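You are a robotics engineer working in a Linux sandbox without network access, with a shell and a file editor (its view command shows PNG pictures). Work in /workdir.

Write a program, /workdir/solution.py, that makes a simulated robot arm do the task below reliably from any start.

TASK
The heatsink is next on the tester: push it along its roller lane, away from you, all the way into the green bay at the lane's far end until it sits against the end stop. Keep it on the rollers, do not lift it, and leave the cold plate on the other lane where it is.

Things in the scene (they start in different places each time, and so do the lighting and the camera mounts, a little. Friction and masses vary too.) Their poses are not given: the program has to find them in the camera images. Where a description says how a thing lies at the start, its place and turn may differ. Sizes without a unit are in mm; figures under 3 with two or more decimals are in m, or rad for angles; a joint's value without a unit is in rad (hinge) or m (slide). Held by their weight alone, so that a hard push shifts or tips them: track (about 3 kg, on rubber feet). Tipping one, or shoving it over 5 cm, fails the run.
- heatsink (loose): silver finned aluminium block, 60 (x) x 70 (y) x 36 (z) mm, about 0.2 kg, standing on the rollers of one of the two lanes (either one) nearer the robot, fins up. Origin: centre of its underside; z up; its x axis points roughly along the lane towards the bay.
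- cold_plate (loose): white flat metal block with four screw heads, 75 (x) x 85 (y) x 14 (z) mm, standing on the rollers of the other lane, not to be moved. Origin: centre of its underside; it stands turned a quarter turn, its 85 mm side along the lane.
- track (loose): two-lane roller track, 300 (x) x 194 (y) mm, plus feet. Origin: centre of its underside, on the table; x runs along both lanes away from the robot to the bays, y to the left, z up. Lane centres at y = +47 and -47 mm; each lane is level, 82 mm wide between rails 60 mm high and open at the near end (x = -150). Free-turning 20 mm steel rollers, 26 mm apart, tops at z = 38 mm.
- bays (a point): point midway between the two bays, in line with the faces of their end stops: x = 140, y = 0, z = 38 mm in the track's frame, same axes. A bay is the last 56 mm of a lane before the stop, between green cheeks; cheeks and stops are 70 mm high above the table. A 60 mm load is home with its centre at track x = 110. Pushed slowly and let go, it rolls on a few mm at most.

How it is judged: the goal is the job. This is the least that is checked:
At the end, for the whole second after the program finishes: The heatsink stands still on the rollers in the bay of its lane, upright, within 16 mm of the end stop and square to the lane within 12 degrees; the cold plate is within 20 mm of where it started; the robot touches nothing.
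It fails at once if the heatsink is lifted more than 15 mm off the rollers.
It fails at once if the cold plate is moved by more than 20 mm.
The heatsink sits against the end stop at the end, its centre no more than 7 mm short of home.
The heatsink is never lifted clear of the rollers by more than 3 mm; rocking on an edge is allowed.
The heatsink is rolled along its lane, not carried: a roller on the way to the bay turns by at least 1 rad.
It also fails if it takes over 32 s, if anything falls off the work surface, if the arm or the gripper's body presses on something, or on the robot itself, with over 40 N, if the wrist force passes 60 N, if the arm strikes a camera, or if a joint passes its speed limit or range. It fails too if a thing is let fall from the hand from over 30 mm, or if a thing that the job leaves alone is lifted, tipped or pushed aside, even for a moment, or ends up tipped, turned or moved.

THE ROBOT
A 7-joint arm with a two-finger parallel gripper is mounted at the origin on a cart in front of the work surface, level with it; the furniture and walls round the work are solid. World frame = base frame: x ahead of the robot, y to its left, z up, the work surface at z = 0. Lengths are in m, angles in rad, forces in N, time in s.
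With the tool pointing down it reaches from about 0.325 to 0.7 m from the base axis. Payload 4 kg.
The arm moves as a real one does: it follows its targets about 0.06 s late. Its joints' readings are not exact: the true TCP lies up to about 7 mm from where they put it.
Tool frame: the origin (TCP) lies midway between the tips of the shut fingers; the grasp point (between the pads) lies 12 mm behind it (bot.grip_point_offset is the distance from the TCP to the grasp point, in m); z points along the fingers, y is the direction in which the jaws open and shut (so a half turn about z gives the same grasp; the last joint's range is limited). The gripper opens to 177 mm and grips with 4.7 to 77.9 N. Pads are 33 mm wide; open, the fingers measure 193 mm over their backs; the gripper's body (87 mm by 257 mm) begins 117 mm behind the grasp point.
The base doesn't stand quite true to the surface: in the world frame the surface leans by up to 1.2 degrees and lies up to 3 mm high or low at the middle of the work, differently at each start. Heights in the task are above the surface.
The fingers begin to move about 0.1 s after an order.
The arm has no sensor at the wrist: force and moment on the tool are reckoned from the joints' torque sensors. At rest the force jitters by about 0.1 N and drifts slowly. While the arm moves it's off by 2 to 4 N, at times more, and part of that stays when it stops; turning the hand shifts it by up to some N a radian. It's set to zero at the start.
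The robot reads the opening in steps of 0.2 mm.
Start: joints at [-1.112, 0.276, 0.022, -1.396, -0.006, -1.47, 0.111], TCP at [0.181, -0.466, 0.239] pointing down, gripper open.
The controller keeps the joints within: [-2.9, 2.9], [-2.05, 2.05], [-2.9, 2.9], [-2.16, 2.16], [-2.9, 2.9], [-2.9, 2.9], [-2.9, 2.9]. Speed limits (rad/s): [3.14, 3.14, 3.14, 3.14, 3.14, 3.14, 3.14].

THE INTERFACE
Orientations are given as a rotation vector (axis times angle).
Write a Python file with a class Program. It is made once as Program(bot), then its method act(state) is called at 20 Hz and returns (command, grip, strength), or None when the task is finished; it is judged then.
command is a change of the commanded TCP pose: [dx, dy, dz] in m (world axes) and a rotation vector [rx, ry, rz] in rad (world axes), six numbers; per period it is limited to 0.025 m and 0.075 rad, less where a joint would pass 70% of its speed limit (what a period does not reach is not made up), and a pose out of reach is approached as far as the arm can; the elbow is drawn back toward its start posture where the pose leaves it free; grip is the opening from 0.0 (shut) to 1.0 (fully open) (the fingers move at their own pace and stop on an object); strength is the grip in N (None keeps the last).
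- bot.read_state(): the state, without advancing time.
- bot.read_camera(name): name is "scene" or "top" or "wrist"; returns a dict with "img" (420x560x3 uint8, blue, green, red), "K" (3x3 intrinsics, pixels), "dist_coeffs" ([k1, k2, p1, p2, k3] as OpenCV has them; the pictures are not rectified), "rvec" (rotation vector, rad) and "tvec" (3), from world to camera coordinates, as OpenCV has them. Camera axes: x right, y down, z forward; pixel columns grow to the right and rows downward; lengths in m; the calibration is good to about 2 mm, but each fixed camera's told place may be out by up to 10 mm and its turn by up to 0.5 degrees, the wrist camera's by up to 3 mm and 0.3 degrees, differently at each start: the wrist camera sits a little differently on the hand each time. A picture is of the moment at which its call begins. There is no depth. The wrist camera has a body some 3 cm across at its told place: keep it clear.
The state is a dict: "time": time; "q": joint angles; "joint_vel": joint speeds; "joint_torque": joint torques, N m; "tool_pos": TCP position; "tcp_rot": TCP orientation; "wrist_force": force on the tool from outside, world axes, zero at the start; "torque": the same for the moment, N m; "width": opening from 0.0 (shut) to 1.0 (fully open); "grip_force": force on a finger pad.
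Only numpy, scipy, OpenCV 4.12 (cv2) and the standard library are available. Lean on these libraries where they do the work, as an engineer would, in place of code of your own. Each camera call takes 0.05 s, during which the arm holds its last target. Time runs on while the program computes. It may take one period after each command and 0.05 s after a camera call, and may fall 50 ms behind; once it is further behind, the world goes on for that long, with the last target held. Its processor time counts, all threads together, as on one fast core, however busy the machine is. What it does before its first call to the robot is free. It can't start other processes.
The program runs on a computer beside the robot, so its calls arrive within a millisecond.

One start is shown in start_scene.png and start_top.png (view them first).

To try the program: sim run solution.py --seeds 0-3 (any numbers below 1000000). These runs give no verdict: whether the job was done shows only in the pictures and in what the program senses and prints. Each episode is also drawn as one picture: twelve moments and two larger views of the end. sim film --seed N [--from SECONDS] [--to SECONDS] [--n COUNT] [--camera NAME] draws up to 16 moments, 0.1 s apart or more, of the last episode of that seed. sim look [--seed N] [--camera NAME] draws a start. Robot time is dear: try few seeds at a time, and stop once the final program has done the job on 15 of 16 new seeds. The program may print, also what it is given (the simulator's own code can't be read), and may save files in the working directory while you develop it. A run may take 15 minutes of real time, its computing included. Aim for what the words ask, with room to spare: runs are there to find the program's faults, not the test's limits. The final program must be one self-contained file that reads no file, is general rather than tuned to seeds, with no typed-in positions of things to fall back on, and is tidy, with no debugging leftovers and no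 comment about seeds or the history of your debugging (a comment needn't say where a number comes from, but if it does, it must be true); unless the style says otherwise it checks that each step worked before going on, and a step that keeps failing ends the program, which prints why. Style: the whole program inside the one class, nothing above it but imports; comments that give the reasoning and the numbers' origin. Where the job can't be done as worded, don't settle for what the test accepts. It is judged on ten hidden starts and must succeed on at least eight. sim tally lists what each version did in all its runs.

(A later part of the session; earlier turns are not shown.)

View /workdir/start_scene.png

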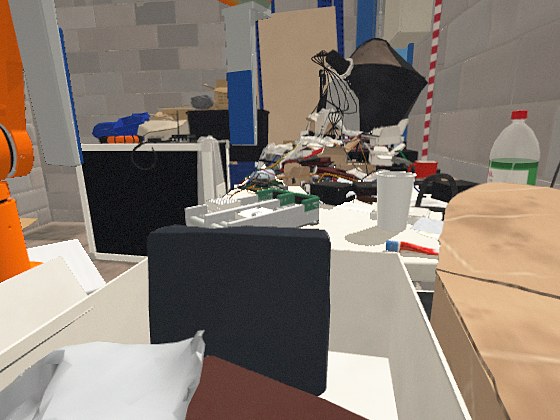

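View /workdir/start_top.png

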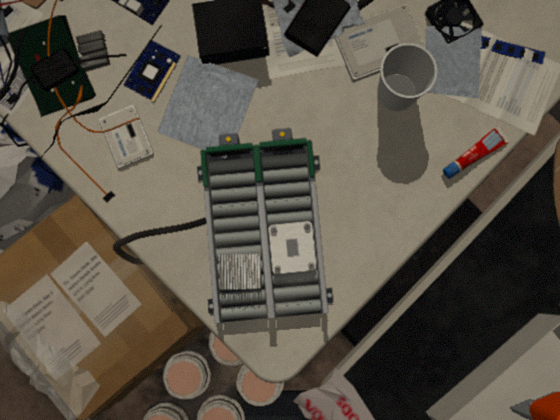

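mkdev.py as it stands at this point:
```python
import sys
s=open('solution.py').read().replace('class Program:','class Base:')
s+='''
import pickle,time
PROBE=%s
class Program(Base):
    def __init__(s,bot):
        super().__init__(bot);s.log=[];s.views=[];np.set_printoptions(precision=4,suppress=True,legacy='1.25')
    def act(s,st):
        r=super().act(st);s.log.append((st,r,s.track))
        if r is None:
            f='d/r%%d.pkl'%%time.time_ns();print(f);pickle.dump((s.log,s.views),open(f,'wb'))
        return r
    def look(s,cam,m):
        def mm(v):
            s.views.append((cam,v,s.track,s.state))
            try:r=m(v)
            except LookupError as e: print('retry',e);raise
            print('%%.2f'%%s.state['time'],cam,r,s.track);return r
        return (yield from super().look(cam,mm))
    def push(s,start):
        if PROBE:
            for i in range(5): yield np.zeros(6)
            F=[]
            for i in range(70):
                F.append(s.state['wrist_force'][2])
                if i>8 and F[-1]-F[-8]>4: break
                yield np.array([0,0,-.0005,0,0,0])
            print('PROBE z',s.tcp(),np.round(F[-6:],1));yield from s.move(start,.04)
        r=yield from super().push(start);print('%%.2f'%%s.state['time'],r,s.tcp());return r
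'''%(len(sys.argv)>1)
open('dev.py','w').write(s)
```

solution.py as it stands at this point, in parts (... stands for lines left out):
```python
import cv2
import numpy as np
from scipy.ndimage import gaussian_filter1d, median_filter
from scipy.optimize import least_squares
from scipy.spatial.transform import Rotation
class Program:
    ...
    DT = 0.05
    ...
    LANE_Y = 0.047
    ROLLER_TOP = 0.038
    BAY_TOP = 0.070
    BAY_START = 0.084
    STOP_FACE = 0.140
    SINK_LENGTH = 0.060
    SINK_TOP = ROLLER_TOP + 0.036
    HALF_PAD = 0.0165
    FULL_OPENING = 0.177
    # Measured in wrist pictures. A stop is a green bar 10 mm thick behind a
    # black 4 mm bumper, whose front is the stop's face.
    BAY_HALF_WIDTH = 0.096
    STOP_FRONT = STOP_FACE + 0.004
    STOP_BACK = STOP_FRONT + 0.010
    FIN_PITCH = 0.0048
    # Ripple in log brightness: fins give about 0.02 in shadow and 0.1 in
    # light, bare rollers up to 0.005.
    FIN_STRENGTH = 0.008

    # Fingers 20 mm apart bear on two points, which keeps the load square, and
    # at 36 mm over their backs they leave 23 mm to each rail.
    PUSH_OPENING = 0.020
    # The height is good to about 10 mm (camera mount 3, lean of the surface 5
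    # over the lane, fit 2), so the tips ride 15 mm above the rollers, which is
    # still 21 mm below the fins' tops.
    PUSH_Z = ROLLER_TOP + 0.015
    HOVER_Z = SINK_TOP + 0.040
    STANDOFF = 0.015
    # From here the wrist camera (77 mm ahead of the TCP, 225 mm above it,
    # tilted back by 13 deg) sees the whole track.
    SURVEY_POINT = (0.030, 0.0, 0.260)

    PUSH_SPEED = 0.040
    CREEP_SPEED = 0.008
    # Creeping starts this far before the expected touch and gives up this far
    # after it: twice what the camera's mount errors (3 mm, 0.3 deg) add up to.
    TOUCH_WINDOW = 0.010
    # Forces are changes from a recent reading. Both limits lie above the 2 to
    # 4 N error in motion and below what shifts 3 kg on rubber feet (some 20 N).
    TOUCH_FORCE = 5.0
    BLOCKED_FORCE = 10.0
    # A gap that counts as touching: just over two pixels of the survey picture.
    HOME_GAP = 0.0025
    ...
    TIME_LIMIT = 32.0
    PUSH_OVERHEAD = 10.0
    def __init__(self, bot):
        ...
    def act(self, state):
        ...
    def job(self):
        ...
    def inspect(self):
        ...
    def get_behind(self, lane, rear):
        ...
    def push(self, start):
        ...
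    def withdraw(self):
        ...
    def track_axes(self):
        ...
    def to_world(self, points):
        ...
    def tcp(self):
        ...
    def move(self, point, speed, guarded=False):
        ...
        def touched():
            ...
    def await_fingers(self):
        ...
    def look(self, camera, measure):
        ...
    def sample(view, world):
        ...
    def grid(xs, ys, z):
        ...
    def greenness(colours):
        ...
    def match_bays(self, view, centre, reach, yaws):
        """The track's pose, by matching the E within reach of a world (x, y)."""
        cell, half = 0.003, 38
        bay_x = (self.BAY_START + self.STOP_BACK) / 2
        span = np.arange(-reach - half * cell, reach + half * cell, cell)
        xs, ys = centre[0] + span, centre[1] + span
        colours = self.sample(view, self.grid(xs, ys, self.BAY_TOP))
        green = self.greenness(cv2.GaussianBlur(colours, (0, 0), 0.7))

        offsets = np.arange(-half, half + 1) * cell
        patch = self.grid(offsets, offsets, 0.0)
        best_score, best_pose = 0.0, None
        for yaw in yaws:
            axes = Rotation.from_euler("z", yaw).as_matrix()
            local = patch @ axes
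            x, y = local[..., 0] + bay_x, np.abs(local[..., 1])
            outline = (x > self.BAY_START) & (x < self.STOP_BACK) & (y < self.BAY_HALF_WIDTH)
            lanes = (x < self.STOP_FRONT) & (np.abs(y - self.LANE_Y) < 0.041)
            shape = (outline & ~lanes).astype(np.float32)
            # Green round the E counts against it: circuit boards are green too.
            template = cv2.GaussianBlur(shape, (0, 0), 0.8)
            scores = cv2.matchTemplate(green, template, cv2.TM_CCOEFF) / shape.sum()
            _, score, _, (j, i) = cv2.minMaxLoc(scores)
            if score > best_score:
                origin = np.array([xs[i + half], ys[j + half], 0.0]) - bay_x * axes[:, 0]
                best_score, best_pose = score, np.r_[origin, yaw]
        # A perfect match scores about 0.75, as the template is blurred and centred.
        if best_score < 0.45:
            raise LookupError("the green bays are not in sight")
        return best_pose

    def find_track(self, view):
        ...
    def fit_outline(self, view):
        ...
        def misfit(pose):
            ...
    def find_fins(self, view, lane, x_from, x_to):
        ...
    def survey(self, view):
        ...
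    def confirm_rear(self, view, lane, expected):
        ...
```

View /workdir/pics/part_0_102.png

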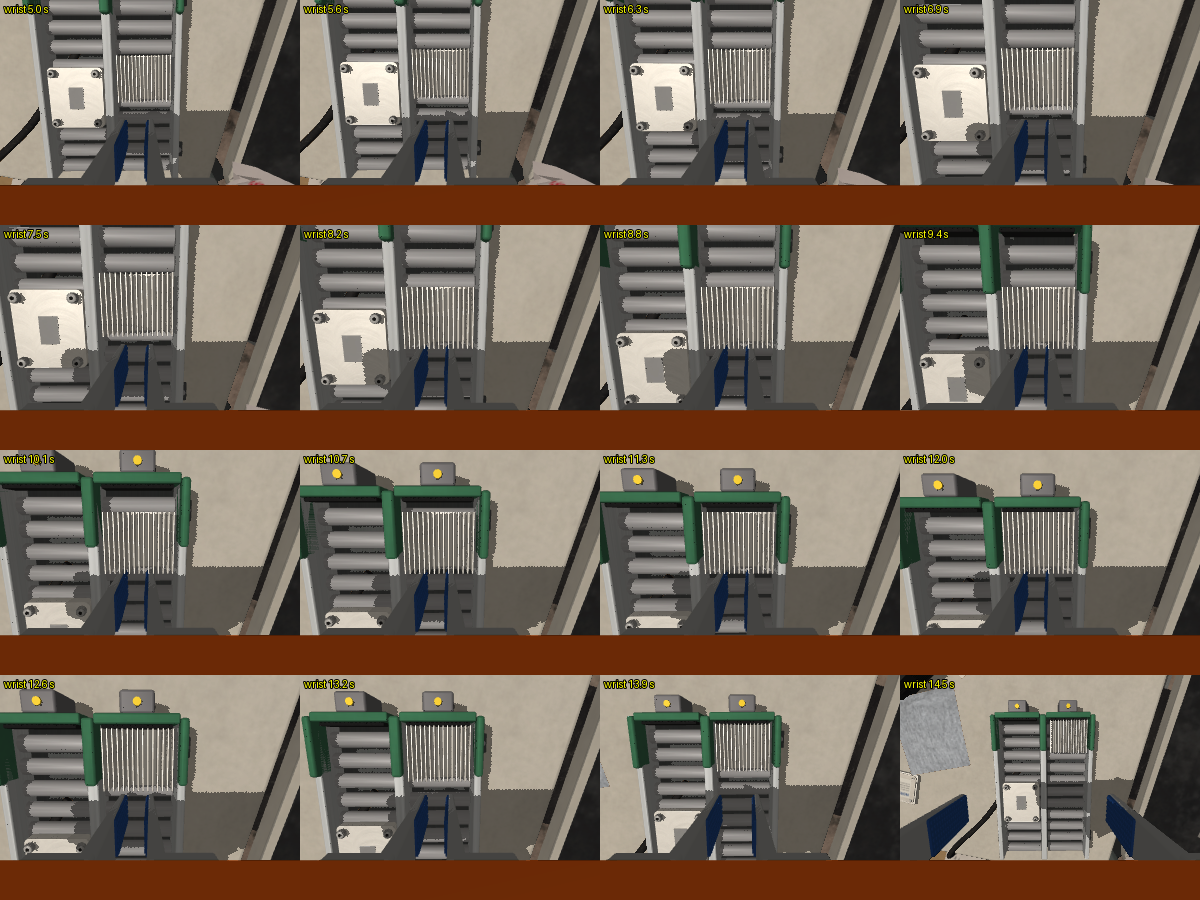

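```bash
cd /workdir; python3 - <<'E'
s=open('solution.py').read()
def rep(a,b):
    global s
    assert s.count(a)==1,a
    s=s.replace(a,b)
rep("bare rollers up to 0.005.","bare rollers up to about 0.006.")
rep("# A perfect match scores about 0.75, as the template is blurred and centred.","# The real bays score 0.7 to 0.8 in either camera.")
rep("after it: twice what","after it: about twice what")
rep("at 36 mm over their backs they leave 23 mm to each rail.","at 36 mm over the backs of their tips they leave 23 mm to each rail.")
open('solution.py','w').write(s)
E
cat solution.py; sim run solution.py --seeds 200-207
```

```text
import cv2
import numpy as np
from scipy.ndimage import gaussian_filter1d, median_filter
from scipy.optimize import least_squares
from scipy.spatial.transform import Rotation


class Program:
    """Push the heatsink along its roller lane until it meets the end stop.

    1. The top camera finds the green bays, an "E" seen from above. Its told
       pose can put them 2 cm out, so that serves only to aim the wrist camera.
    2. The wrist camera measures the track and tells the heatsink by its fins.
       It rides on the hand, so most of the arm's own position error cancels.
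    3. The nearly shut fingers go down behind the heatsink and push it with
       their edges, slowly at the end, until the stop is felt.
    4. The hand withdraws and the wrist camera checks the gap to the stop.

    Lengths are in m. Points are in the track's frame unless named "world";
    self.track is that frame's (x, y, z, yaw) in the world.
    """

    DT = 0.05

    # From the task's description.
    LANE_Y = 0.047
    ROLLER_TOP = 0.038
    BAY_TOP = 0.070
    BAY_START = 0.084
    STOP_FACE = 0.140
    SINK_LENGTH = 0.060
    SINK_TOP = ROLLER_TOP + 0.036
    HALF_PAD = 0.0165
    FULL_OPENING = 0.177

    # Measured in wrist pictures. A stop is a green bar 10 mm thick behind a
    # black 4 mm bumper, whose front is the stop's face.
    BAY_HALF_WIDTH = 0.096
    STOP_FRONT = STOP_FACE + 0.004
    STOP_BACK = STOP_FRONT + 0.010
    FIN_PITCH = 0.0048
    # Ripple in log brightness: fins give about 0.02 in shadow and 0.1 in
    # light, bare rollers up to about 0.006.
    FIN_STRENGTH = 0.008

    # Fingers 20 mm apart bear on two points, which keeps the load square, and
    # at 36 mm over the backs of their tips they leave 23 mm to each rail.
    PUSH_OPENING = 0.020
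    # The height is good to about 10 mm (camera mount 3, lean of the surface 5
    # over the lane, fit 2), so the tips ride 15 mm above the rollers, which is
    # still 21 mm below the fins' tops.
    PUSH_Z = ROLLER_TOP + 0.015
    HOVER_Z = SINK_TOP + 0.040
    STANDOFF = 0.015
    # From here the wrist camera (77 mm ahead of the TCP, 225 mm above it,
    # tilted back by 13 deg) sees the whole track.
    SURVEY_POINT = (0.030, 0.0, 0.260)

    PUSH_SPEED = 0.040
    CREEP_SPEED = 0.008
    # Creeping starts this far before the expected touch and gives up this far
    # after it: about twice what the camera's mount errors (3 mm, 0.3 deg) add up to.
    TOUCH_WINDOW = 0.010
    # Forces are changes from a recent reading. Both limits lie above the 2 to
    # 4 N error in motion and below what shifts 3 kg on rubber feet (some 20 N).
    TOUCH_FORCE = 5.0
    BLOCKED_FORCE = 10.0
    # A gap that counts as touching: just over two pixels of the survey picture.
    HOME_GAP = 0.0025
    # The task's limit, and what a further push takes besides the travel itself.
    TIME_LIMIT = 32.0
    PUSH_OVERHEAD = 10.0

    def __init__(self, bot):
        self.bot = bot
        self.state = None
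        self.track = None
        self.grip = 1.0
        self.steps = self.job()

    def act(self, state):
        self.state = state
        try:
            command = next(self.steps, None)
        except RuntimeError as error:
            print(f"Stopped: {error}")
            return None
        return None if command is None else (command, self.grip, 20.0)

    # ---------------------------------------------------------------- the job

    def job(self):
        """The task as a generator of one command per period."""
        self.track = yield from self.look("top", self.find_track)
        lane, rear = yield from self.inspect()

        while True:
            start = yield from self.get_behind(lane, rear)
            outcome = yield from self.push(start)
            yield from self.withdraw()

            lane, rear = yield from self.inspect()
            gap = self.STOP_FACE - self.SINK_LENGTH - rear
            report = f"{outcome}; the heatsink is {gap * 1000:.1f} mm from the stop"
            if gap < self.HOME_GAP:
                print(f"Done: {report}")
                return
            if self.state["time"] + self.PUSH_OVERHEAD + gap / self.PUSH_SPEED > self.TIME_LIMIT:
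                raise RuntimeError(f"{report}, with no time to push again")
            print(f"Pushing again: {report}")

    def inspect(self):
        """Survey the track from above, the fingers open so that they hide nothing."""
        self.grip = 1.0
        yield from self.move(self.SURVEY_POINT, 0.30)
        yield from self.await_fingers()
        return (yield from self.look("wrist", self.survey))

    def get_behind(self, lane, rear):
        """Lower the fingers into the lane behind the heatsink; return their place."""
        self.grip = self.PUSH_OPENING / self.FULL_OPENING
        behind = self.STANDOFF + self.HALF_PAD
        yield from self.move((rear - behind, lane, self.HOVER_Z), 0.20)
        yield from self.await_fingers()

        # From here the rear edge is seen almost from above, so an error in the
        # height no longer shifts it.
        rear = yield from self.look("wrist", lambda view: self.confirm_rear(view, lane, rear))
        start = (rear - behind, lane, self.PUSH_Z)
        if not (yield from self.move(start, 0.06, guarded=True)):
            yield from self.move((*start[:2], self.HOVER_Z), 0.10)
            raise RuntimeError("the fingers met something on the way down")
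        return start

    def push(self, start):
        """Advance along the lane until the stop is felt; return how it ended."""
        touch_x = self.STOP_FACE - self.SINK_LENGTH - self.HALF_PAD
        axes = self.track_axes()
        speed, resistances = 0.0, []
        # Enough periods for the whole way at push speed and 6 s of creeping.
        for _ in range(int(((touch_x - start[0]) / self.PUSH_SPEED + 6.0) / self.DT)):
            tcp = self.tcp()
            left = touch_x - tcp[0]
            if left < -self.TOUCH_WINDOW:
                return "no stop was felt"

            # The force's error depends on the motion, so the reference is the
            # reading of 0.5 to 1.5 s ago, when the arm moved much as it does now.
            resistances.append(-axes[:, 0] @ self.state["wrist_force"])
            rise = resistances[-1] - np.median(resistances[-30:-10] or resistances[:1])
            if left < self.TOUCH_WINDOW and rise > self.TOUCH_FORCE:
                return "the stop was felt"
            if rise > self.BLOCKED_FORCE:
                return "the push was blocked"

            # Gentle changes of speed keep the load from rolling on ahead.
            wanted = self.CREEP_SPEED + 1.5 * max(left - self.TOUCH_WINDOW, 0.0)
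            speed = min(wanted, self.PUSH_SPEED, speed + 0.05 * self.DT)
            step = 0.1 * (np.array(start) - tcp)
            step[0] = speed * self.DT
            yield np.r_[axes @ step, np.zeros(3)]
        return "the arm made no headway"

    def withdraw(self):
        """Back off before rising, so that the fingers cannot drag the load up."""
        x, y, z = self.tcp()
        yield from self.move((x - 0.010, y, z), 0.04)
        yield from self.move((x - 0.014, y, self.HOVER_Z), 0.12)

    # ----------------------------------------------------------------- motion

    def track_axes(self):
        return Rotation.from_euler("z", self.track[3]).as_matrix()

    def to_world(self, points):
        return np.asarray(points) @ self.track_axes().T + self.track[:3]

    def tcp(self):
        return (self.state["tool_pos"] - self.track[:3]) @ self.track_axes()

    def move(self, point, speed, guarded=False):
        """Go straight to a point, tool down and jaws across the lane.

        Returns False if a guarded move was cut short by contact.
        """
        goal = self.to_world(point)
        attitude = Rotation.from_euler("ZX", [self.track[3], np.pi])
        shift = goal - self.state["tool_pos"]
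        turn = (attitude * Rotation.from_rotvec(self.state["tcp_rot"]).inv()).as_rotvec()
        free_force = self.state["wrist_force"][2]

        def touched():
            return guarded and self.state["wrist_force"][2] - free_force > self.BLOCKED_FORCE

        # A cosine profile peaks at pi/2 times its mean speed; turns peak at 1 rad/s.
        duration = max(np.linalg.norm(shift) / speed, np.linalg.norm(turn), 0.2) * np.pi / 2
        phase = np.linspace(0.0, np.pi, int(duration / self.DT) + 2)
        for share in np.diff(-np.cos(phase) / 2):
            if touched():
                return False
            yield share * np.r_[shift, turn]

        # Let the arm's 0.06 s lag run out, then trim what remains.
        for _ in range(2):
            yield np.zeros(6)
        for _ in range(30):
            if touched():
                return False
            error = goal - self.state["tool_pos"]
            if np.linalg.norm(error) < 0.002:
                return True
            yield np.r_[0.15 * error, np.zeros(3)]
        raise RuntimeError(f"the arm stays {np.linalg.norm(error) * 1000:.0f} mm off its goal")

    def await_fingers(self):
        for _ in range(40):
            if abs(self.state["width"] - self.grip) * self.FULL_OPENING < 0.003:
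                return
            yield np.zeros(6)
        raise RuntimeError("the fingers do not reach the width ordered")

    # ----------------------------------------------------------------- vision

    def look(self, camera, measure):
        """Measure in a fresh picture, with three tries; measure raises LookupError."""
        for _ in range(3):
            for _ in range(3):
                yield np.zeros(6)
            try:
                result = measure(self.bot.read_camera(camera))
            except LookupError as error:
                reason = error
                continue
            yield np.zeros(6)
            return result
        raise RuntimeError(f"{camera} camera: {reason}")

    @staticmethod
    def sample(view, world):
        """The picture's colours at a 2-D array of world points; 0 outside it."""
        rotation = Rotation.from_rotvec(np.ravel(view["rvec"])).as_matrix()
        rays = world @ rotation.T + np.ravel(view["tvec"])
        # OpenCV's own projectPoints also builds a Jacobian, too slow for whole
        # grids; these cameras' distortion is radial only.
        flat = rays[..., :2] / rays[..., 2:]
        k1, k2, _, _, k3 = np.ravel(view["dist_coeffs"])
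        flat *= np.polyval([k3, k2, k1, 1.0], (flat ** 2).sum(-1, keepdims=True))
        K = np.asarray(view["K"])
        pixels = (flat * np.diag(K)[:2] + K[:2, 2]).astype(np.float32)
        return cv2.remap(view["img"].astype(np.float32), pixels, None, cv2.INTER_LINEAR)

    @staticmethod
    def grid(xs, ys, z):
        return np.stack(np.meshgrid(xs, ys, [z], indexing="ij"), -1)[:, :, 0]

    @staticmethod
    def greenness(colours):
        """0 to 1. A ratio, so shadows matter little: bays give 0.2 to 0.35, greys about 0."""
        blue, green, red = np.moveaxis(colours, -1, 0)
        ratio = (green - np.maximum(blue, red)) / (green + 10.0)
        return np.clip((ratio - 0.06) / 0.10, 0.0, 1.0)

    def match_bays(self, view, centre, reach, yaws):
        """The track's pose, by matching the E within reach of a world (x, y)."""
        cell, half = 0.003, 38
        bay_x = (self.BAY_START + self.STOP_BACK) / 2
        span = np.arange(-reach - half * cell, reach + half * cell, cell)
        xs, ys = centre[0] + span, centre[1] + span
        colours = self.sample(view, self.grid(xs, ys, self.BAY_TOP))
        green = self.greenness(cv2.GaussianBlur(colours, (0, 0), 0.7))

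        offsets = np.arange(-half, half + 1) * cell
        patch = self.grid(offsets, offsets, 0.0)
        best_score, best_pose = 0.0, None
        for yaw in yaws:
            axes = Rotation.from_euler("z", yaw).as_matrix()
            local = patch @ axes
            x, y = local[..., 0] + bay_x, np.abs(local[..., 1])
            outline = (x > self.BAY_START) & (x < self.STOP_BACK) & (y < self.BAY_HALF_WIDTH)
            lanes = (x < self.STOP_FRONT) & (np.abs(y - self.LANE_Y) < 0.041)
            shape = (outline & ~lanes).astype(np.float32)
            # Green round the E counts against it: circuit boards are green too.
            template = cv2.GaussianBlur(shape, (0, 0), 0.8)
            scores = cv2.matchTemplate(green, template, cv2.TM_CCOEFF) / shape.sum()
            _, score, _, (j, i) = cv2.minMaxLoc(scores)
            if score > best_score:
                origin = np.array([xs[i + half], ys[j + half], 0.0]) - bay_x * axes[:, 0]
                best_score, best_pose = score, np.r_[origin, yaw]
        # The real bays score 0.7 to 0.8 in either camera.
        if best_score < 0.45:
            raise LookupError("the green bays are not in sight")
        return best_pose

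    def find_track(self, view):
        """Search all that the arm reaches ahead, for lanes that lead away from it."""
        return self.match_bays(view, (0.55, 0.0), 0.40, np.radians(np.arange(-90, 91, 3)))

    def fit_outline(self, view):
        """Refine the track's pose on the outer top edges of the cheeks and stops.

        The camera stands inside that outline, so no side face widens it, and
        its apparent width gives the height.
        """
        along, across = np.linspace(0.095, 0.138, 15), np.linspace(0.015, 0.080, 15)
        points, normals = [], []
        for side in (1, -1):
            points += [(x, side * self.BAY_HALF_WIDTH, self.BAY_TOP) for x in along]
            normals += [(0, side, 0)] * len(along)
            points += [(self.STOP_BACK, side * y, self.BAY_TOP) for y in across]
            normals += [(1, 0, 0)] * len(across)
        points, normals = np.array(points), np.array(normals)

        # Walk inwards across each edge to the first green.
        walk = np.arange(0.012, -0.012, -0.0002)
        lines = self.to_world(points[:, None] + walk[:, None] * normals[:, None])
        colours = self.sample(view, lines)
        green = self.greenness(colours) > 0.5
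        in_picture = colours[:, 0].any(-1)
        found = in_picture & green.any(1) & ~green[:, 0]
        if found.reshape(4, -1).mean(1).min() < 0.5:
            raise LookupError("part of the bays' outline is missing")
        eye = -Rotation.from_rotvec(np.ravel(view["rvec"])).inv().apply(np.ravel(view["tvec"]))
        rays = lines[found, green.argmax(1)[found]] - eye

        def misfit(pose):
            hits = eye + rays * (pose[2] + self.BAY_TOP - eye[2]) / rays[:, 2:]
            local = Rotation.from_euler("z", -pose[3]).apply(hits - pose[:3])
            return ((local - points[found]) * normals[found]).sum(1) * 1000

        fit = least_squares(misfit, self.track, loss="soft_l1", f_scale=0.5)
        # The surface and the arm's error together allow about 15 mm of height.
        if np.median(np.abs(fit.fun)) > 1.0 or abs(fit.x[2]) > 0.020:
            raise LookupError("the bays' outline does not fit the track")
        return fit.x

    def find_fins(self, view, lane, x_from, x_to):
        """(Share of a heatsink's length that shows fins, x of their rear end) in a lane.

        Fins are the only stripes that run along the lane: the rollers' run
        across it and the cold plate has none. The rear end is the one to
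        measure, as the camera is ahead of it and sees only its top edge.
        """
        cell = 0.0005
        xs, ys = np.arange(x_from, x_to, cell), np.arange(-0.026, 0.026, cell)
        colours = self.sample(view, self.to_world(self.grid(xs, lane + ys, self.SINK_TOP)))
        # In log brightness a shadow is only an offset.
        shade = np.log(colours.mean(-1) + 5.0)
        ripple = shade - gaussian_filter1d(shade, self.FIN_PITCH / cell, axis=1)
        wave = np.exp(2j * np.pi * ys / self.FIN_PITCH)
        amplitude = np.abs(gaussian_filter1d(ripple * wave, 0.0025 / cell, axis=1))
        # A shadow's edge ripples too, but only in a narrow band: ask for fins
        # over three quarters of the strip's width and over more than 4 mm of x.
        strength = median_filter(np.percentile(amplitude, 25, axis=1), int(0.008 / cell) + 1)

        finned = strength > self.FIN_STRENGTH
        length = int(self.SINK_LENGTH / cell)
        share = np.convolve(finned, np.ones(length, int), "valid") / length
        first = share.argmax()
        return share[first], xs[first + finned[first:].argmax()]

    def survey(self, view):
        """Update the track's pose; return the y of the heatsink's lane and its rear x."""
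        bays = self.to_world(((self.BAY_START + self.STOP_BACK) / 2, 0.0, 0.0))
        yaws = self.track[3] + np.radians(np.arange(-6, 7, 1.5))
        self.track = self.match_bays(view, bays, 0.04, yaws)
        self.track = self.fit_outline(view)

        lanes = (self.LANE_Y, -self.LANE_Y)
        seen = [(lane, *self.find_fins(view, lane, -0.160, 0.150)) for lane in lanes]
        heatsinks = [(lane, rear) for lane, share, rear in seen if share > 0.8]
        if len(heatsinks) != 1:
            raise LookupError(f"fins are seen in {len(heatsinks)} lanes, not in one")
        return heatsinks[0]

    def confirm_rear(self, view, lane, expected):
        share, rear = self.find_fins(view, lane, expected - 0.015, expected + 0.080)
        if share < 0.8 or abs(rear - expected) > 0.012:
            raise LookupError("the heatsink is not where it was surveyed")
        return rear
seed 200: ran (18.31 s, 0.06 s of it while the program computed)
  peaks (forces smoothed over 0.04 s; joint_speed as a share of its limit): {'wrist_N': 9.84, 'joint_speed': 0.18}
  printed:
    Done: the stop was felt; the heatsink is -0.5 mm from the stop
seed 201: ran (17.35 s, 0.05 s of it while the program computed)
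  peaks (forces smoothed over 0.04 s; joint_speed as a share of its limit): {'wrist_N': 8.35, 'joint_speed': 0.2}
  printed:
    Done: the stop was felt; the heatsink is 0.5 mm from the stop
seed 202: ran (19.3 s)
  peaks (forces smoothed over 0.04 s; joint_speed as a share of its limit): {'wrist_N': 8.06, 'joint_speed': 0.21}
  printed:
    Done: the stop was felt; the heatsink is 1.5 mm from the stop
seed 203: ran (18.76 s, 0.06 s of it while the program computed)
  peaks (forces smoothed over 0.04 s; joint_speed as a share of its limit): {'wrist_N': 7.08, 'joint_speed': 0.18}
  printed:
    Done: the stop was felt; the heatsink is 0.5 mm from the stop
seed 204: ran (17.75 s)
  peaks (forces smoothed over 0.04 s; joint_speed as a share of its limit): {'wrist_N': 8.18, 'joint_speed': 0.21}
  printed:
    Done: the stop was felt; the heatsink is -0.0 mm from the stop
seed 205: ran (18.21 s, 0.06 s of it while the program computed)
  peaks (forces smoothed over 0.04 s; joint_speed as a share of its limit): {'wrist_N': 7.28, 'joint_speed': 0.18}
  printed:
    Done: the stop was felt; the heatsink is 0.5 mm from the stop
seed 206: ran (17.22 s, 0.07 s of it while the program computed)
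  peaks (forces smoothed over 0.04 s; joint_speed as a share of its limit): {'wrist_N': 5.95, 'joint_speed': 0.21}
  printed:
    Done: the stop was felt; the heatsink is 0.5 mm from the stop
seed 207: ran (24.87 s, 0.07 s of it while the program computed)
  peaks (forces smoothed over 0.04 s; joint_speed as a share of its limit): {'wrist_N': 8.78, 'joint_speed': 0.21}
  printed:
    Pushing again: the stop was felt; the heatsink is 4.0 mm from the stop
    Stopped: the stop was felt; the heatsink is 3.5 mm from the stop, with no time to push again
seed 200 drawn, picture: /workdir/pics/film_19_200.png
seed 201 drawn, picture: /workdir/pics/film_19_201.png
seed 202 drawn, picture: /workdir/pics/film_19_202.png
seed 203 drawn, picture: /workdir/pics/film_19_203.png
seed 204 drawn, picture: /workdir/pics/film_19_204.png
seed 205 drawn, picture: /workdir/pics/film_19_205.png
seed 206 drawn, picture: /workdir/pics/film_19_206.png
seed 207 drawn, picture: /workdir/pics/film_19_207.png
8 run
```

```bash
cd /workdir; python3 -c "
import cv2,numpy as np
I=[cv2.resize(cv2.imread(f'pics/film_19_{s}.png')[695:895,160:420],None,fx=3.4,fy=3.4,interpolation=cv2.INTER_CUBIC) for s in (207,202,200,201)]
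cv2.imwrite('m.png',np.vstack([np.hstack(I[:2]),np.hstack(I[2:])]))"; python3 mkdev.py; sim run dev.py --seeds 207
```

View /workdir/m.png

```text
seed 207: ran (24.87 s, 0.07 s of it while the program computed)
  peaks (forces smoothed over 0.04 s; joint_speed as a share of its limit): {'wrist_N': 8.78, 'joint_speed': 0.21}
  printed:
    0.15 top [ 0.5271 -0.1202  0.     -0.2618] None
    3.57 wrist (-0.047, -0.05649999999999991) [ 0.5445 -0.1066  0.0024 -0.2862]
    5.57 wrist -0.0554999999999999 [ 0.5445 -0.1066  0.0024 -0.2862]
    12.77 the stop was felt [ 0.0602 -0.0479  0.0529]
    15.52 wrist (-0.047, 0.0760000000000002) [ 0.5447 -0.1067  0.0023 -0.2873]
    Pushing again: the stop was felt; the heatsink is 4.0 mm from the stop
    17.12 wrist 0.07650000000000022 [ 0.5447 -0.1067  0.0023 -0.2873]
    20.77 the stop was felt [ 0.06   -0.0471  0.053 ]
    23.47 wrist (-0.047, 0.0765000000000002) [ 0.5446 -0.1067  0.0022 -0.287 ]
    Stopped: the stop was felt; the heatsink is 3.5 mm from the stop, with no time to push again
    d/r1799221620043862396.pkl
seed 207 drawn, picture: /workdir/pics/film_20_207.png
1 run
```

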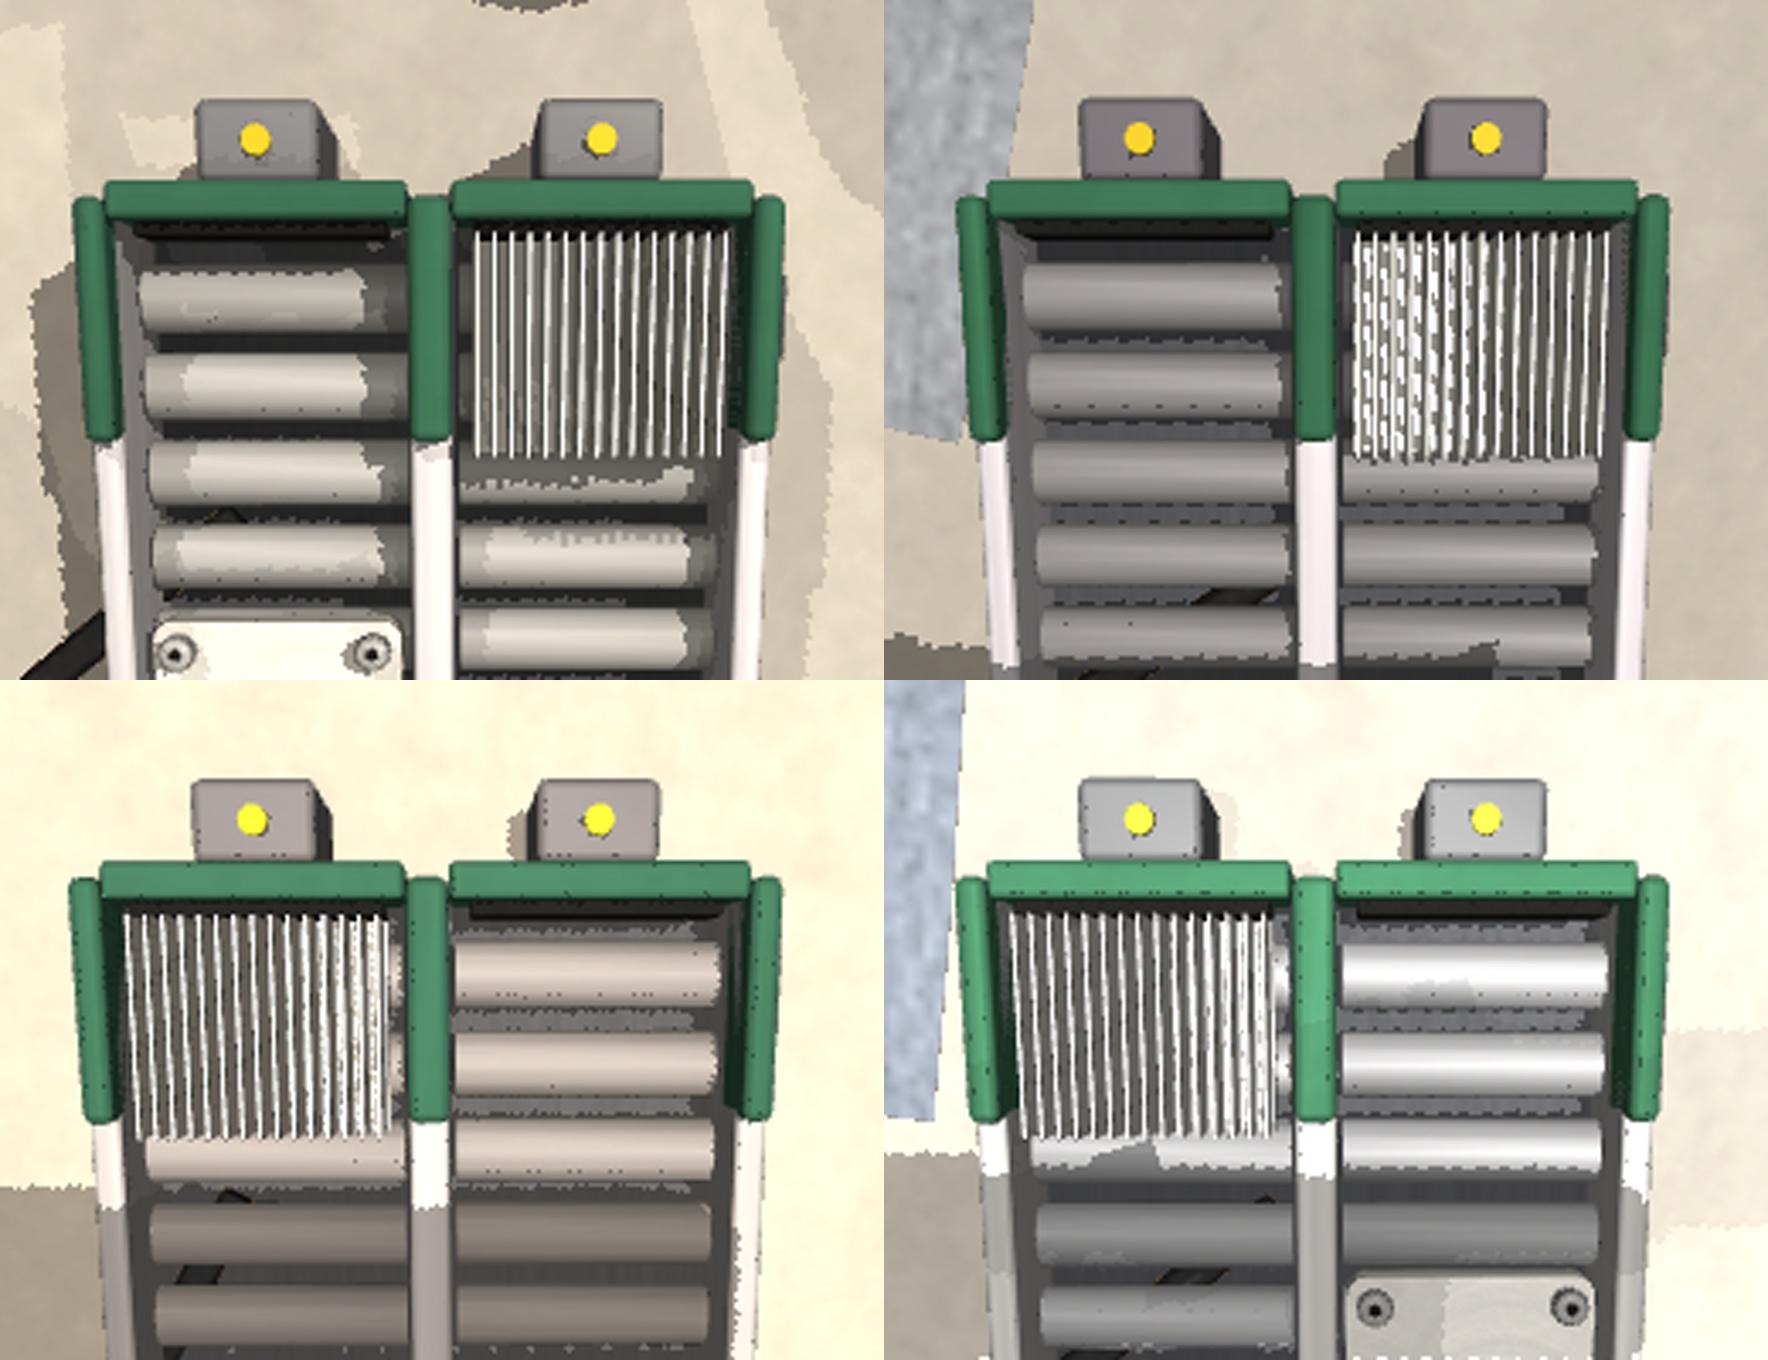

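```bash
cd /workdir; cp solution.py old.py; python3 - <<'E'
s=open('solution.py').read()
def rep(a,b):
    global s
    assert s.count(a)==1,a
    s=s.replace(a,b)
rep('''        finned = strength > self.FIN_STRENGTH
        length = int(self.SINK_LENGTH / cell)
        share = np.convolve(finned, np.ones(length, int), "valid") / length
        first = share.argmax()
        return share[first], xs[first + finned[first:].argmax()]
''','''        # The fins can cast fainter stripes on the rollers next to them, so take
        # the strongest stretch of a heatsink's length, not the first stripes.
        length = round(self.SINK_LENGTH / cell)
        first = np.convolve(np.log(strength + 0.001), np.ones(length), "valid").argmax()
        return np.mean(strength[first:first + length] > self.FIN_STRENGTH), xs[first]
''')
rep('''        across it and the cold plate has none. The rear end is the one to
        measure, as the camera is ahead of it and sees only its top edge.
''','''        across it and the cold plate has none. The place is exact from above;
        seen from ahead, the striped front face can add up to about 10 mm.
''')
rep('''        # From here the rear edge is seen almost from above, so an error in the
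        # height no longer shifts it.
''','''        # From here the heatsink is seen from above, so neither its front face
        # nor an error in the height shifts it.
''')
rep('''expected - 0.015, expected + 0.080)
        if share < 0.8 or abs(rear - expected) > 0.012:''','''expected - 0.020, expected + 0.080)
        if share < 0.8 or abs(rear - expected) > 0.017:''')
open('solution.py','w').write(s)
E
cat > t10.py <<'E'
import numpy as np,pickle,glob,old,solution
for f in sorted(glob.glob('d/w*.pkl'))[1:]:
    o=pickle.load(open(f,'rb'));r=[]
    for M in (old,solution):
        p=M.Program(None);p.track=p.find_track(o['top']);r.append(p.survey(o['w'][0][0])[1])
    print(np.round(np.array(r)*1e3,1))
for f in sorted(glob.glob('d/r*.pkl')):
    log,views=pickle.load(open(f,'rb'));print(f);out=[]
    for M in (old,solution):
        p=M.Program(None);p.track=p.find_track(views[0][1]);r=[]
        for c,v,t,st in views[1:]:
            if st['width']>.9: lane,rear=p.survey(v)
            else: rear=p.confirm_rear(v,lane,rear)
            r.append(rear)
        print(np.round(np.array(r)*1e3,1))
E
python3 t10.py
```

```text
[-65.  -64.5]
[-89. -88.]
d/r1799221300782449212.pkl
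[-48.5 -47.5  80.   80.   80. ]
[-40.5 -47.5  82.   81.5  81.5]
d/r1799221318101413580.pkl
[-36.5 -37.   80.   79.5  80.5]
[-35.5 -36.5  81.5  81.   81.5]
d/r1799221322343570774.pkl
[-110.5 -111.    80.    79.5   79.5]
[-108.  -110.5   81.5   80.    81.5]
d/r1799221620043862396.pkl
[-56.5 -55.5  76.   76.5  76.5]
[-55.  -55.   81.5  80.5  81.5]
```

```bash
cd /workdir; python3 - <<'E'
s=open('solution.py').read()
a='''    # A gap that counts as touching: just over two pixels of the survey picture.
    HOME_GAP = 0.0025
'''
assert a in s
s=s.replace(a,'''    # A gap that counts as touching. The survey has about 1 mm to the pixel,
    # and a heatsink pressed against the stop reads between -2 and 0 mm.
    HOME_GAP = 0.001
''')
open('solution.py','w').write(s)
E
sim run solution.py --seeds 300-307 | grep -v -e drawn -e printed
```

```text
seed 300: ran (18.36 s, 0.06 s of it while the program computed)
  peaks (forces smoothed over 0.04 s; joint_speed as a share of its limit): {'wrist_N': 7.4, 'joint_speed': 0.23}
    Done: the stop was felt; the heatsink is -1.5 mm from the stop
seed 301: ran (19.72 s, 0.07 s of it while the program computed)
  peaks (forces smoothed over 0.04 s; joint_speed as a share of its limit): {'wrist_N': 8.44, 'joint_speed': 0.2}
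    Done: the stop was felt; the heatsink is -1.0 mm from the stop
seed 302: ran (18.91 s, 0.06 s of it while the program computed)
  peaks (forces smoothed over 0.04 s; joint_speed as a share of its limit): {'wrist_N': 7.44, 'joint_speed': 0.22}
    Done: the stop was felt; the heatsink is -1.0 mm from the stop
seed 303: ran (19.12 s, 0.07 s of it while the program computed)
  peaks (forces smoothed over 0.04 s; joint_speed as a share of its limit): {'wrist_N': 7.15, 'joint_speed': 0.23}
    Done: the stop was felt; the heatsink is -2.0 mm from the stop
seed 304: ran (18.55 s)
  peaks (forces smoothed over 0.04 s; joint_speed as a share of its limit): {'wrist_N': 8.38, 'joint_speed': 0.2}
    Done: the stop was felt; the heatsink is -1.0 mm from the stop
seed 305: ran (17.1 s, 0.05 s of it while the program computed)
  peaks (forces smoothed over 0.04 s; joint_speed as a share of its limit): {'wrist_N': 4.65, 'joint_speed': 0.21}
    Done: the stop was felt; the heatsink is -1.5 mm from the stop
seed 306: ran (19.56 s, 0.06 s of it while the program computed)
  peaks (forces smoothed over 0.04 s; joint_speed as a share of its limit): {'wrist_N': 7.58, 'joint_speed': 0.22}
    Done: the stop was felt; the heatsink is -1.5 mm from the stop
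seed 307: ran (18.15 s)
  peaks (forces smoothed over 0.04 s; joint_speed as a share of its limit): {'wrist_N': 3.7, 'joint_speed': 0.2}
    Done: the stop was felt; the heatsink is -1.0 mm from the stop
8 run
```

```bash
cd /workdir; sim run solution.py --seeds 308-315 | grep -v -e drawn -e printed; sim tally; python3 -c "
import cv2,numpy as np,glob
I=[cv2.resize(cv2.imread(glob.glob(f'pics/film_*_{s}.png')[0])[715:1055,165:415],None,fx=1.2,fy=1.2) for s in range(300,316)]
I+=[I[0]*0]*2
cv2.imwrite('m.png',np.vstack([np.hstack(I[i:i+6]) for i in (0,6,12)]))"
```

View /workdir/m.png

```text
seed 308: ran (18.72 s, 0.07 s of it while the program computed)
  peaks (forces smoothed over 0.04 s; joint_speed as a share of its limit): {'wrist_N': 9.01, 'joint_speed': 0.2}
    Done: the stop was felt; the heatsink is -1.0 mm from the stop
seed 309: ran (18.48 s, 0.08 s of it while the program computed)
  peaks (forces smoothed over 0.04 s; joint_speed as a share of its limit): {'wrist_N': 6.76, 'joint_speed': 0.21}
    Done: the stop was felt; the heatsink is -1.0 mm from the stop
seed 310: ran (18.38 s, 0.08 s of it while the program computed)
  peaks (forces smoothed over 0.04 s; joint_speed as a share of its limit): {'wrist_N': 7.83, 'joint_speed': 0.22}
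    Done: the stop was felt; the heatsink is -1.5 mm from the stop
seed 311: ran (18.28 s, 0.08 s of it while the program computed)
  peaks (forces smoothed over 0.04 s; joint_speed as a share of its limit): {'wrist_N': 8.36, 'joint_speed': 0.21}
    Done: the stop was felt; the heatsink is -1.5 mm from the stop
seed 312: ran (16.3 s, 0.05 s of it while the program computed)
  peaks (forces smoothed over 0.04 s; joint_speed as a share of its limit): {'wrist_N': 8.26, 'joint_speed': 0.22}
    Done: the stop was felt; the heatsink is -1.5 mm from the stop
seed 313: ran (19.0 s)
  peaks (forces smoothed over 0.04 s; joint_speed as a share of its limit): {'wrist_N': 7.54, 'joint_speed': 0.23}
    Done: the stop was felt; the heatsink is -1.5 mm from the stop
seed 314: ran (19.15 s, 0.05 s of it while the program computed)
  peaks (forces smoothed over 0.04 s; joint_speed as a share of its limit): {'wrist_N': 7.38, 'joint_speed': 0.2}
    Done: the stop was felt; the heatsink is -1.5 mm from the stop
seed 315: ran (17.02 s, 0.07 s of it while the program computed)
  peaks (forces smoothed over 0.04 s; joint_speed as a share of its limit): {'wrist_N': 8.87, 'joint_speed': 0.2}
    Done: the stop was felt; the heatsink is -1.0 mm from the stop
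8 run
version 1, probe.py: 1 runs, on seeds 0; peak wrist force 0 N, highest fall 0 mm, largest shift of a thing to be left alone 0 mm
version 2, probe.py: 3 runs, on seeds 0-2; peak wrist force 4 N, highest fall 0 mm, largest shift of a thing to be left alone 0 mm
version 3, dev.py: 3 runs, on seeds 3-5; peak wrist force 8 N, highest fall 0 mm, largest shift of a thing to be left alone 0 mm
version 4, solution.py: 4 runs, on seeds 100-103; peak wrist force 8 N, highest fall 0 mm, largest shift of a thing to be left alone 0 mm
version 5, solution.py: 8 runs, on seeds 200-207; peak wrist force 10 N, highest fall 0 mm, largest shift of a thing to be left alone 0 mm
version 6, dev.py: 1 runs, on seeds 207; peak wrist force 9 N, highest fall 0 mm, largest shift of a thing to be left alone 0 mm
version 7, solution.py as it stands: 16 runs, on seeds 300-315; peak wrist force 9 N, highest fall 0 mm, largest shift of a thing to be left alone 0 mm
```

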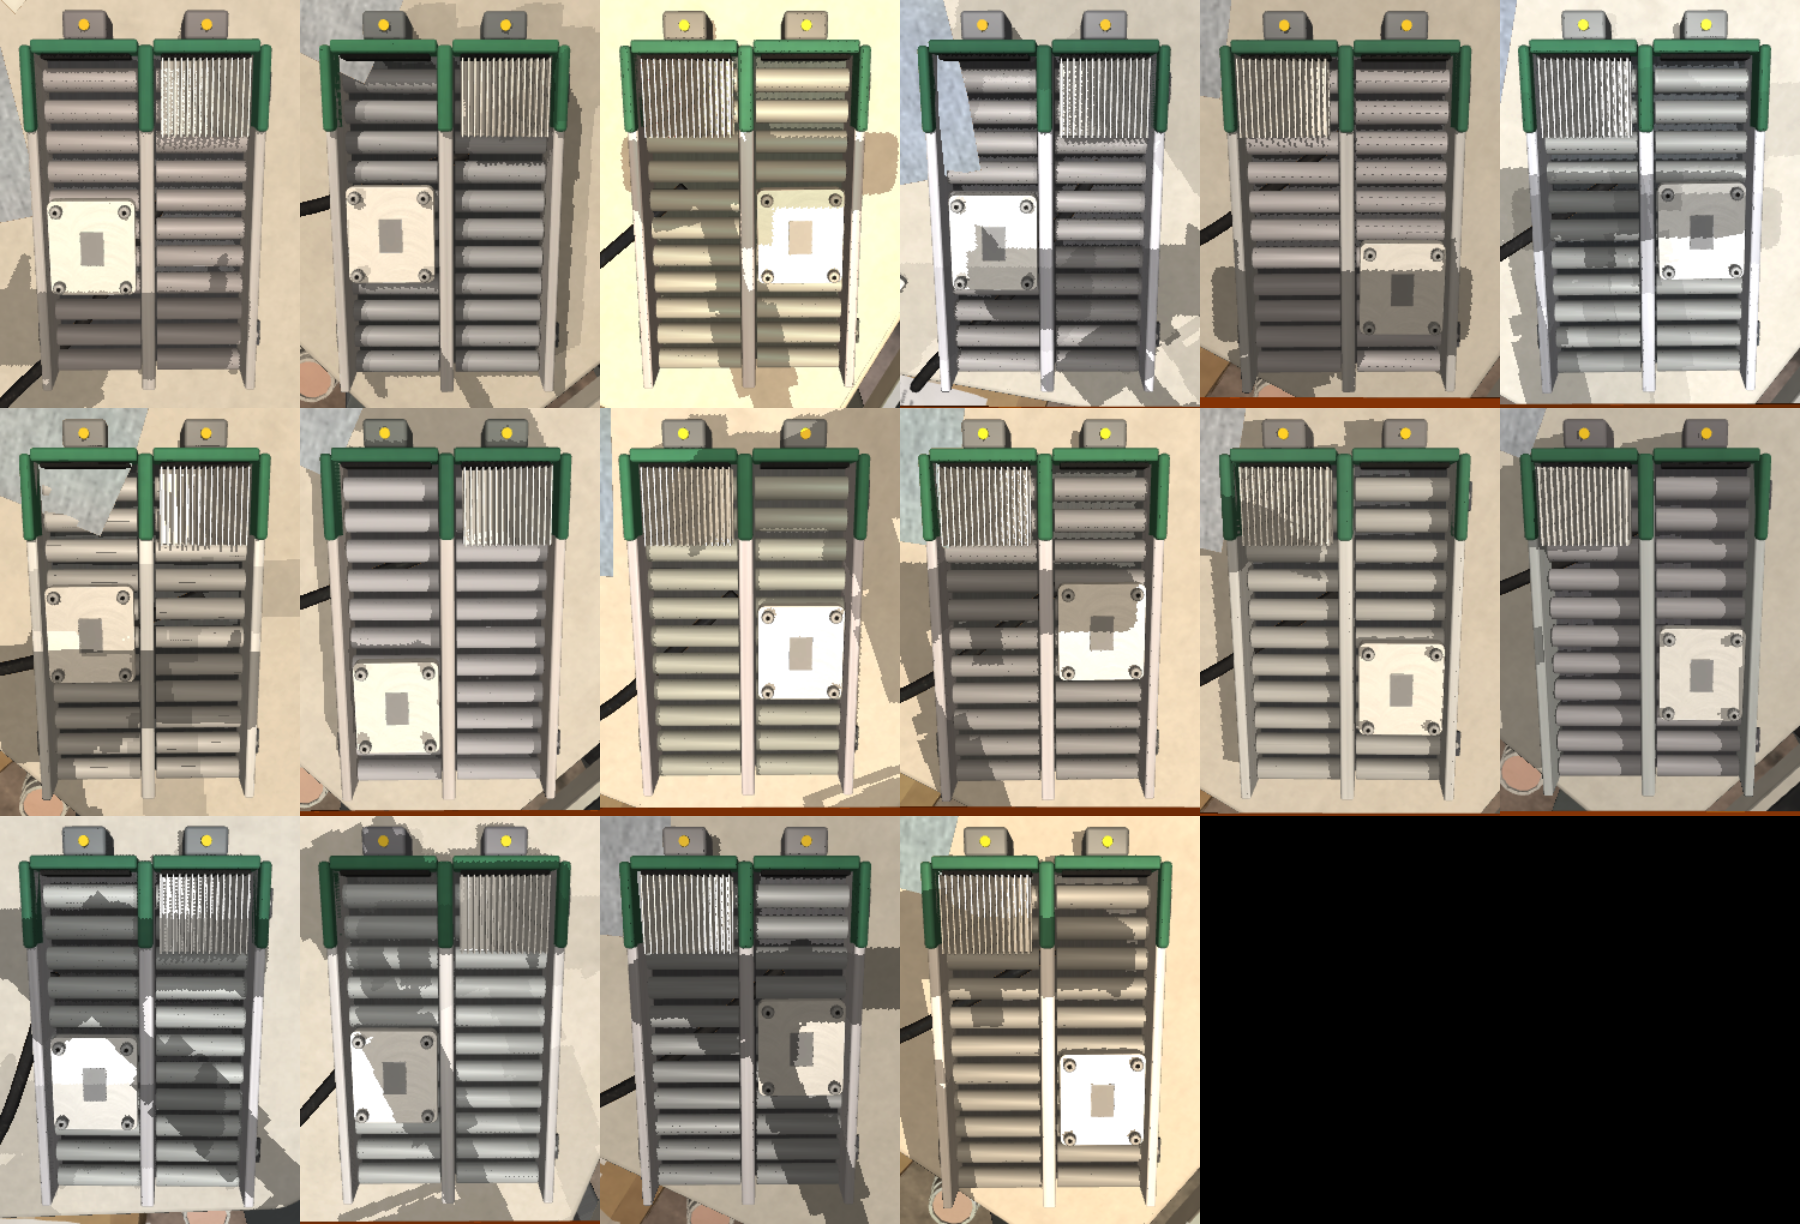

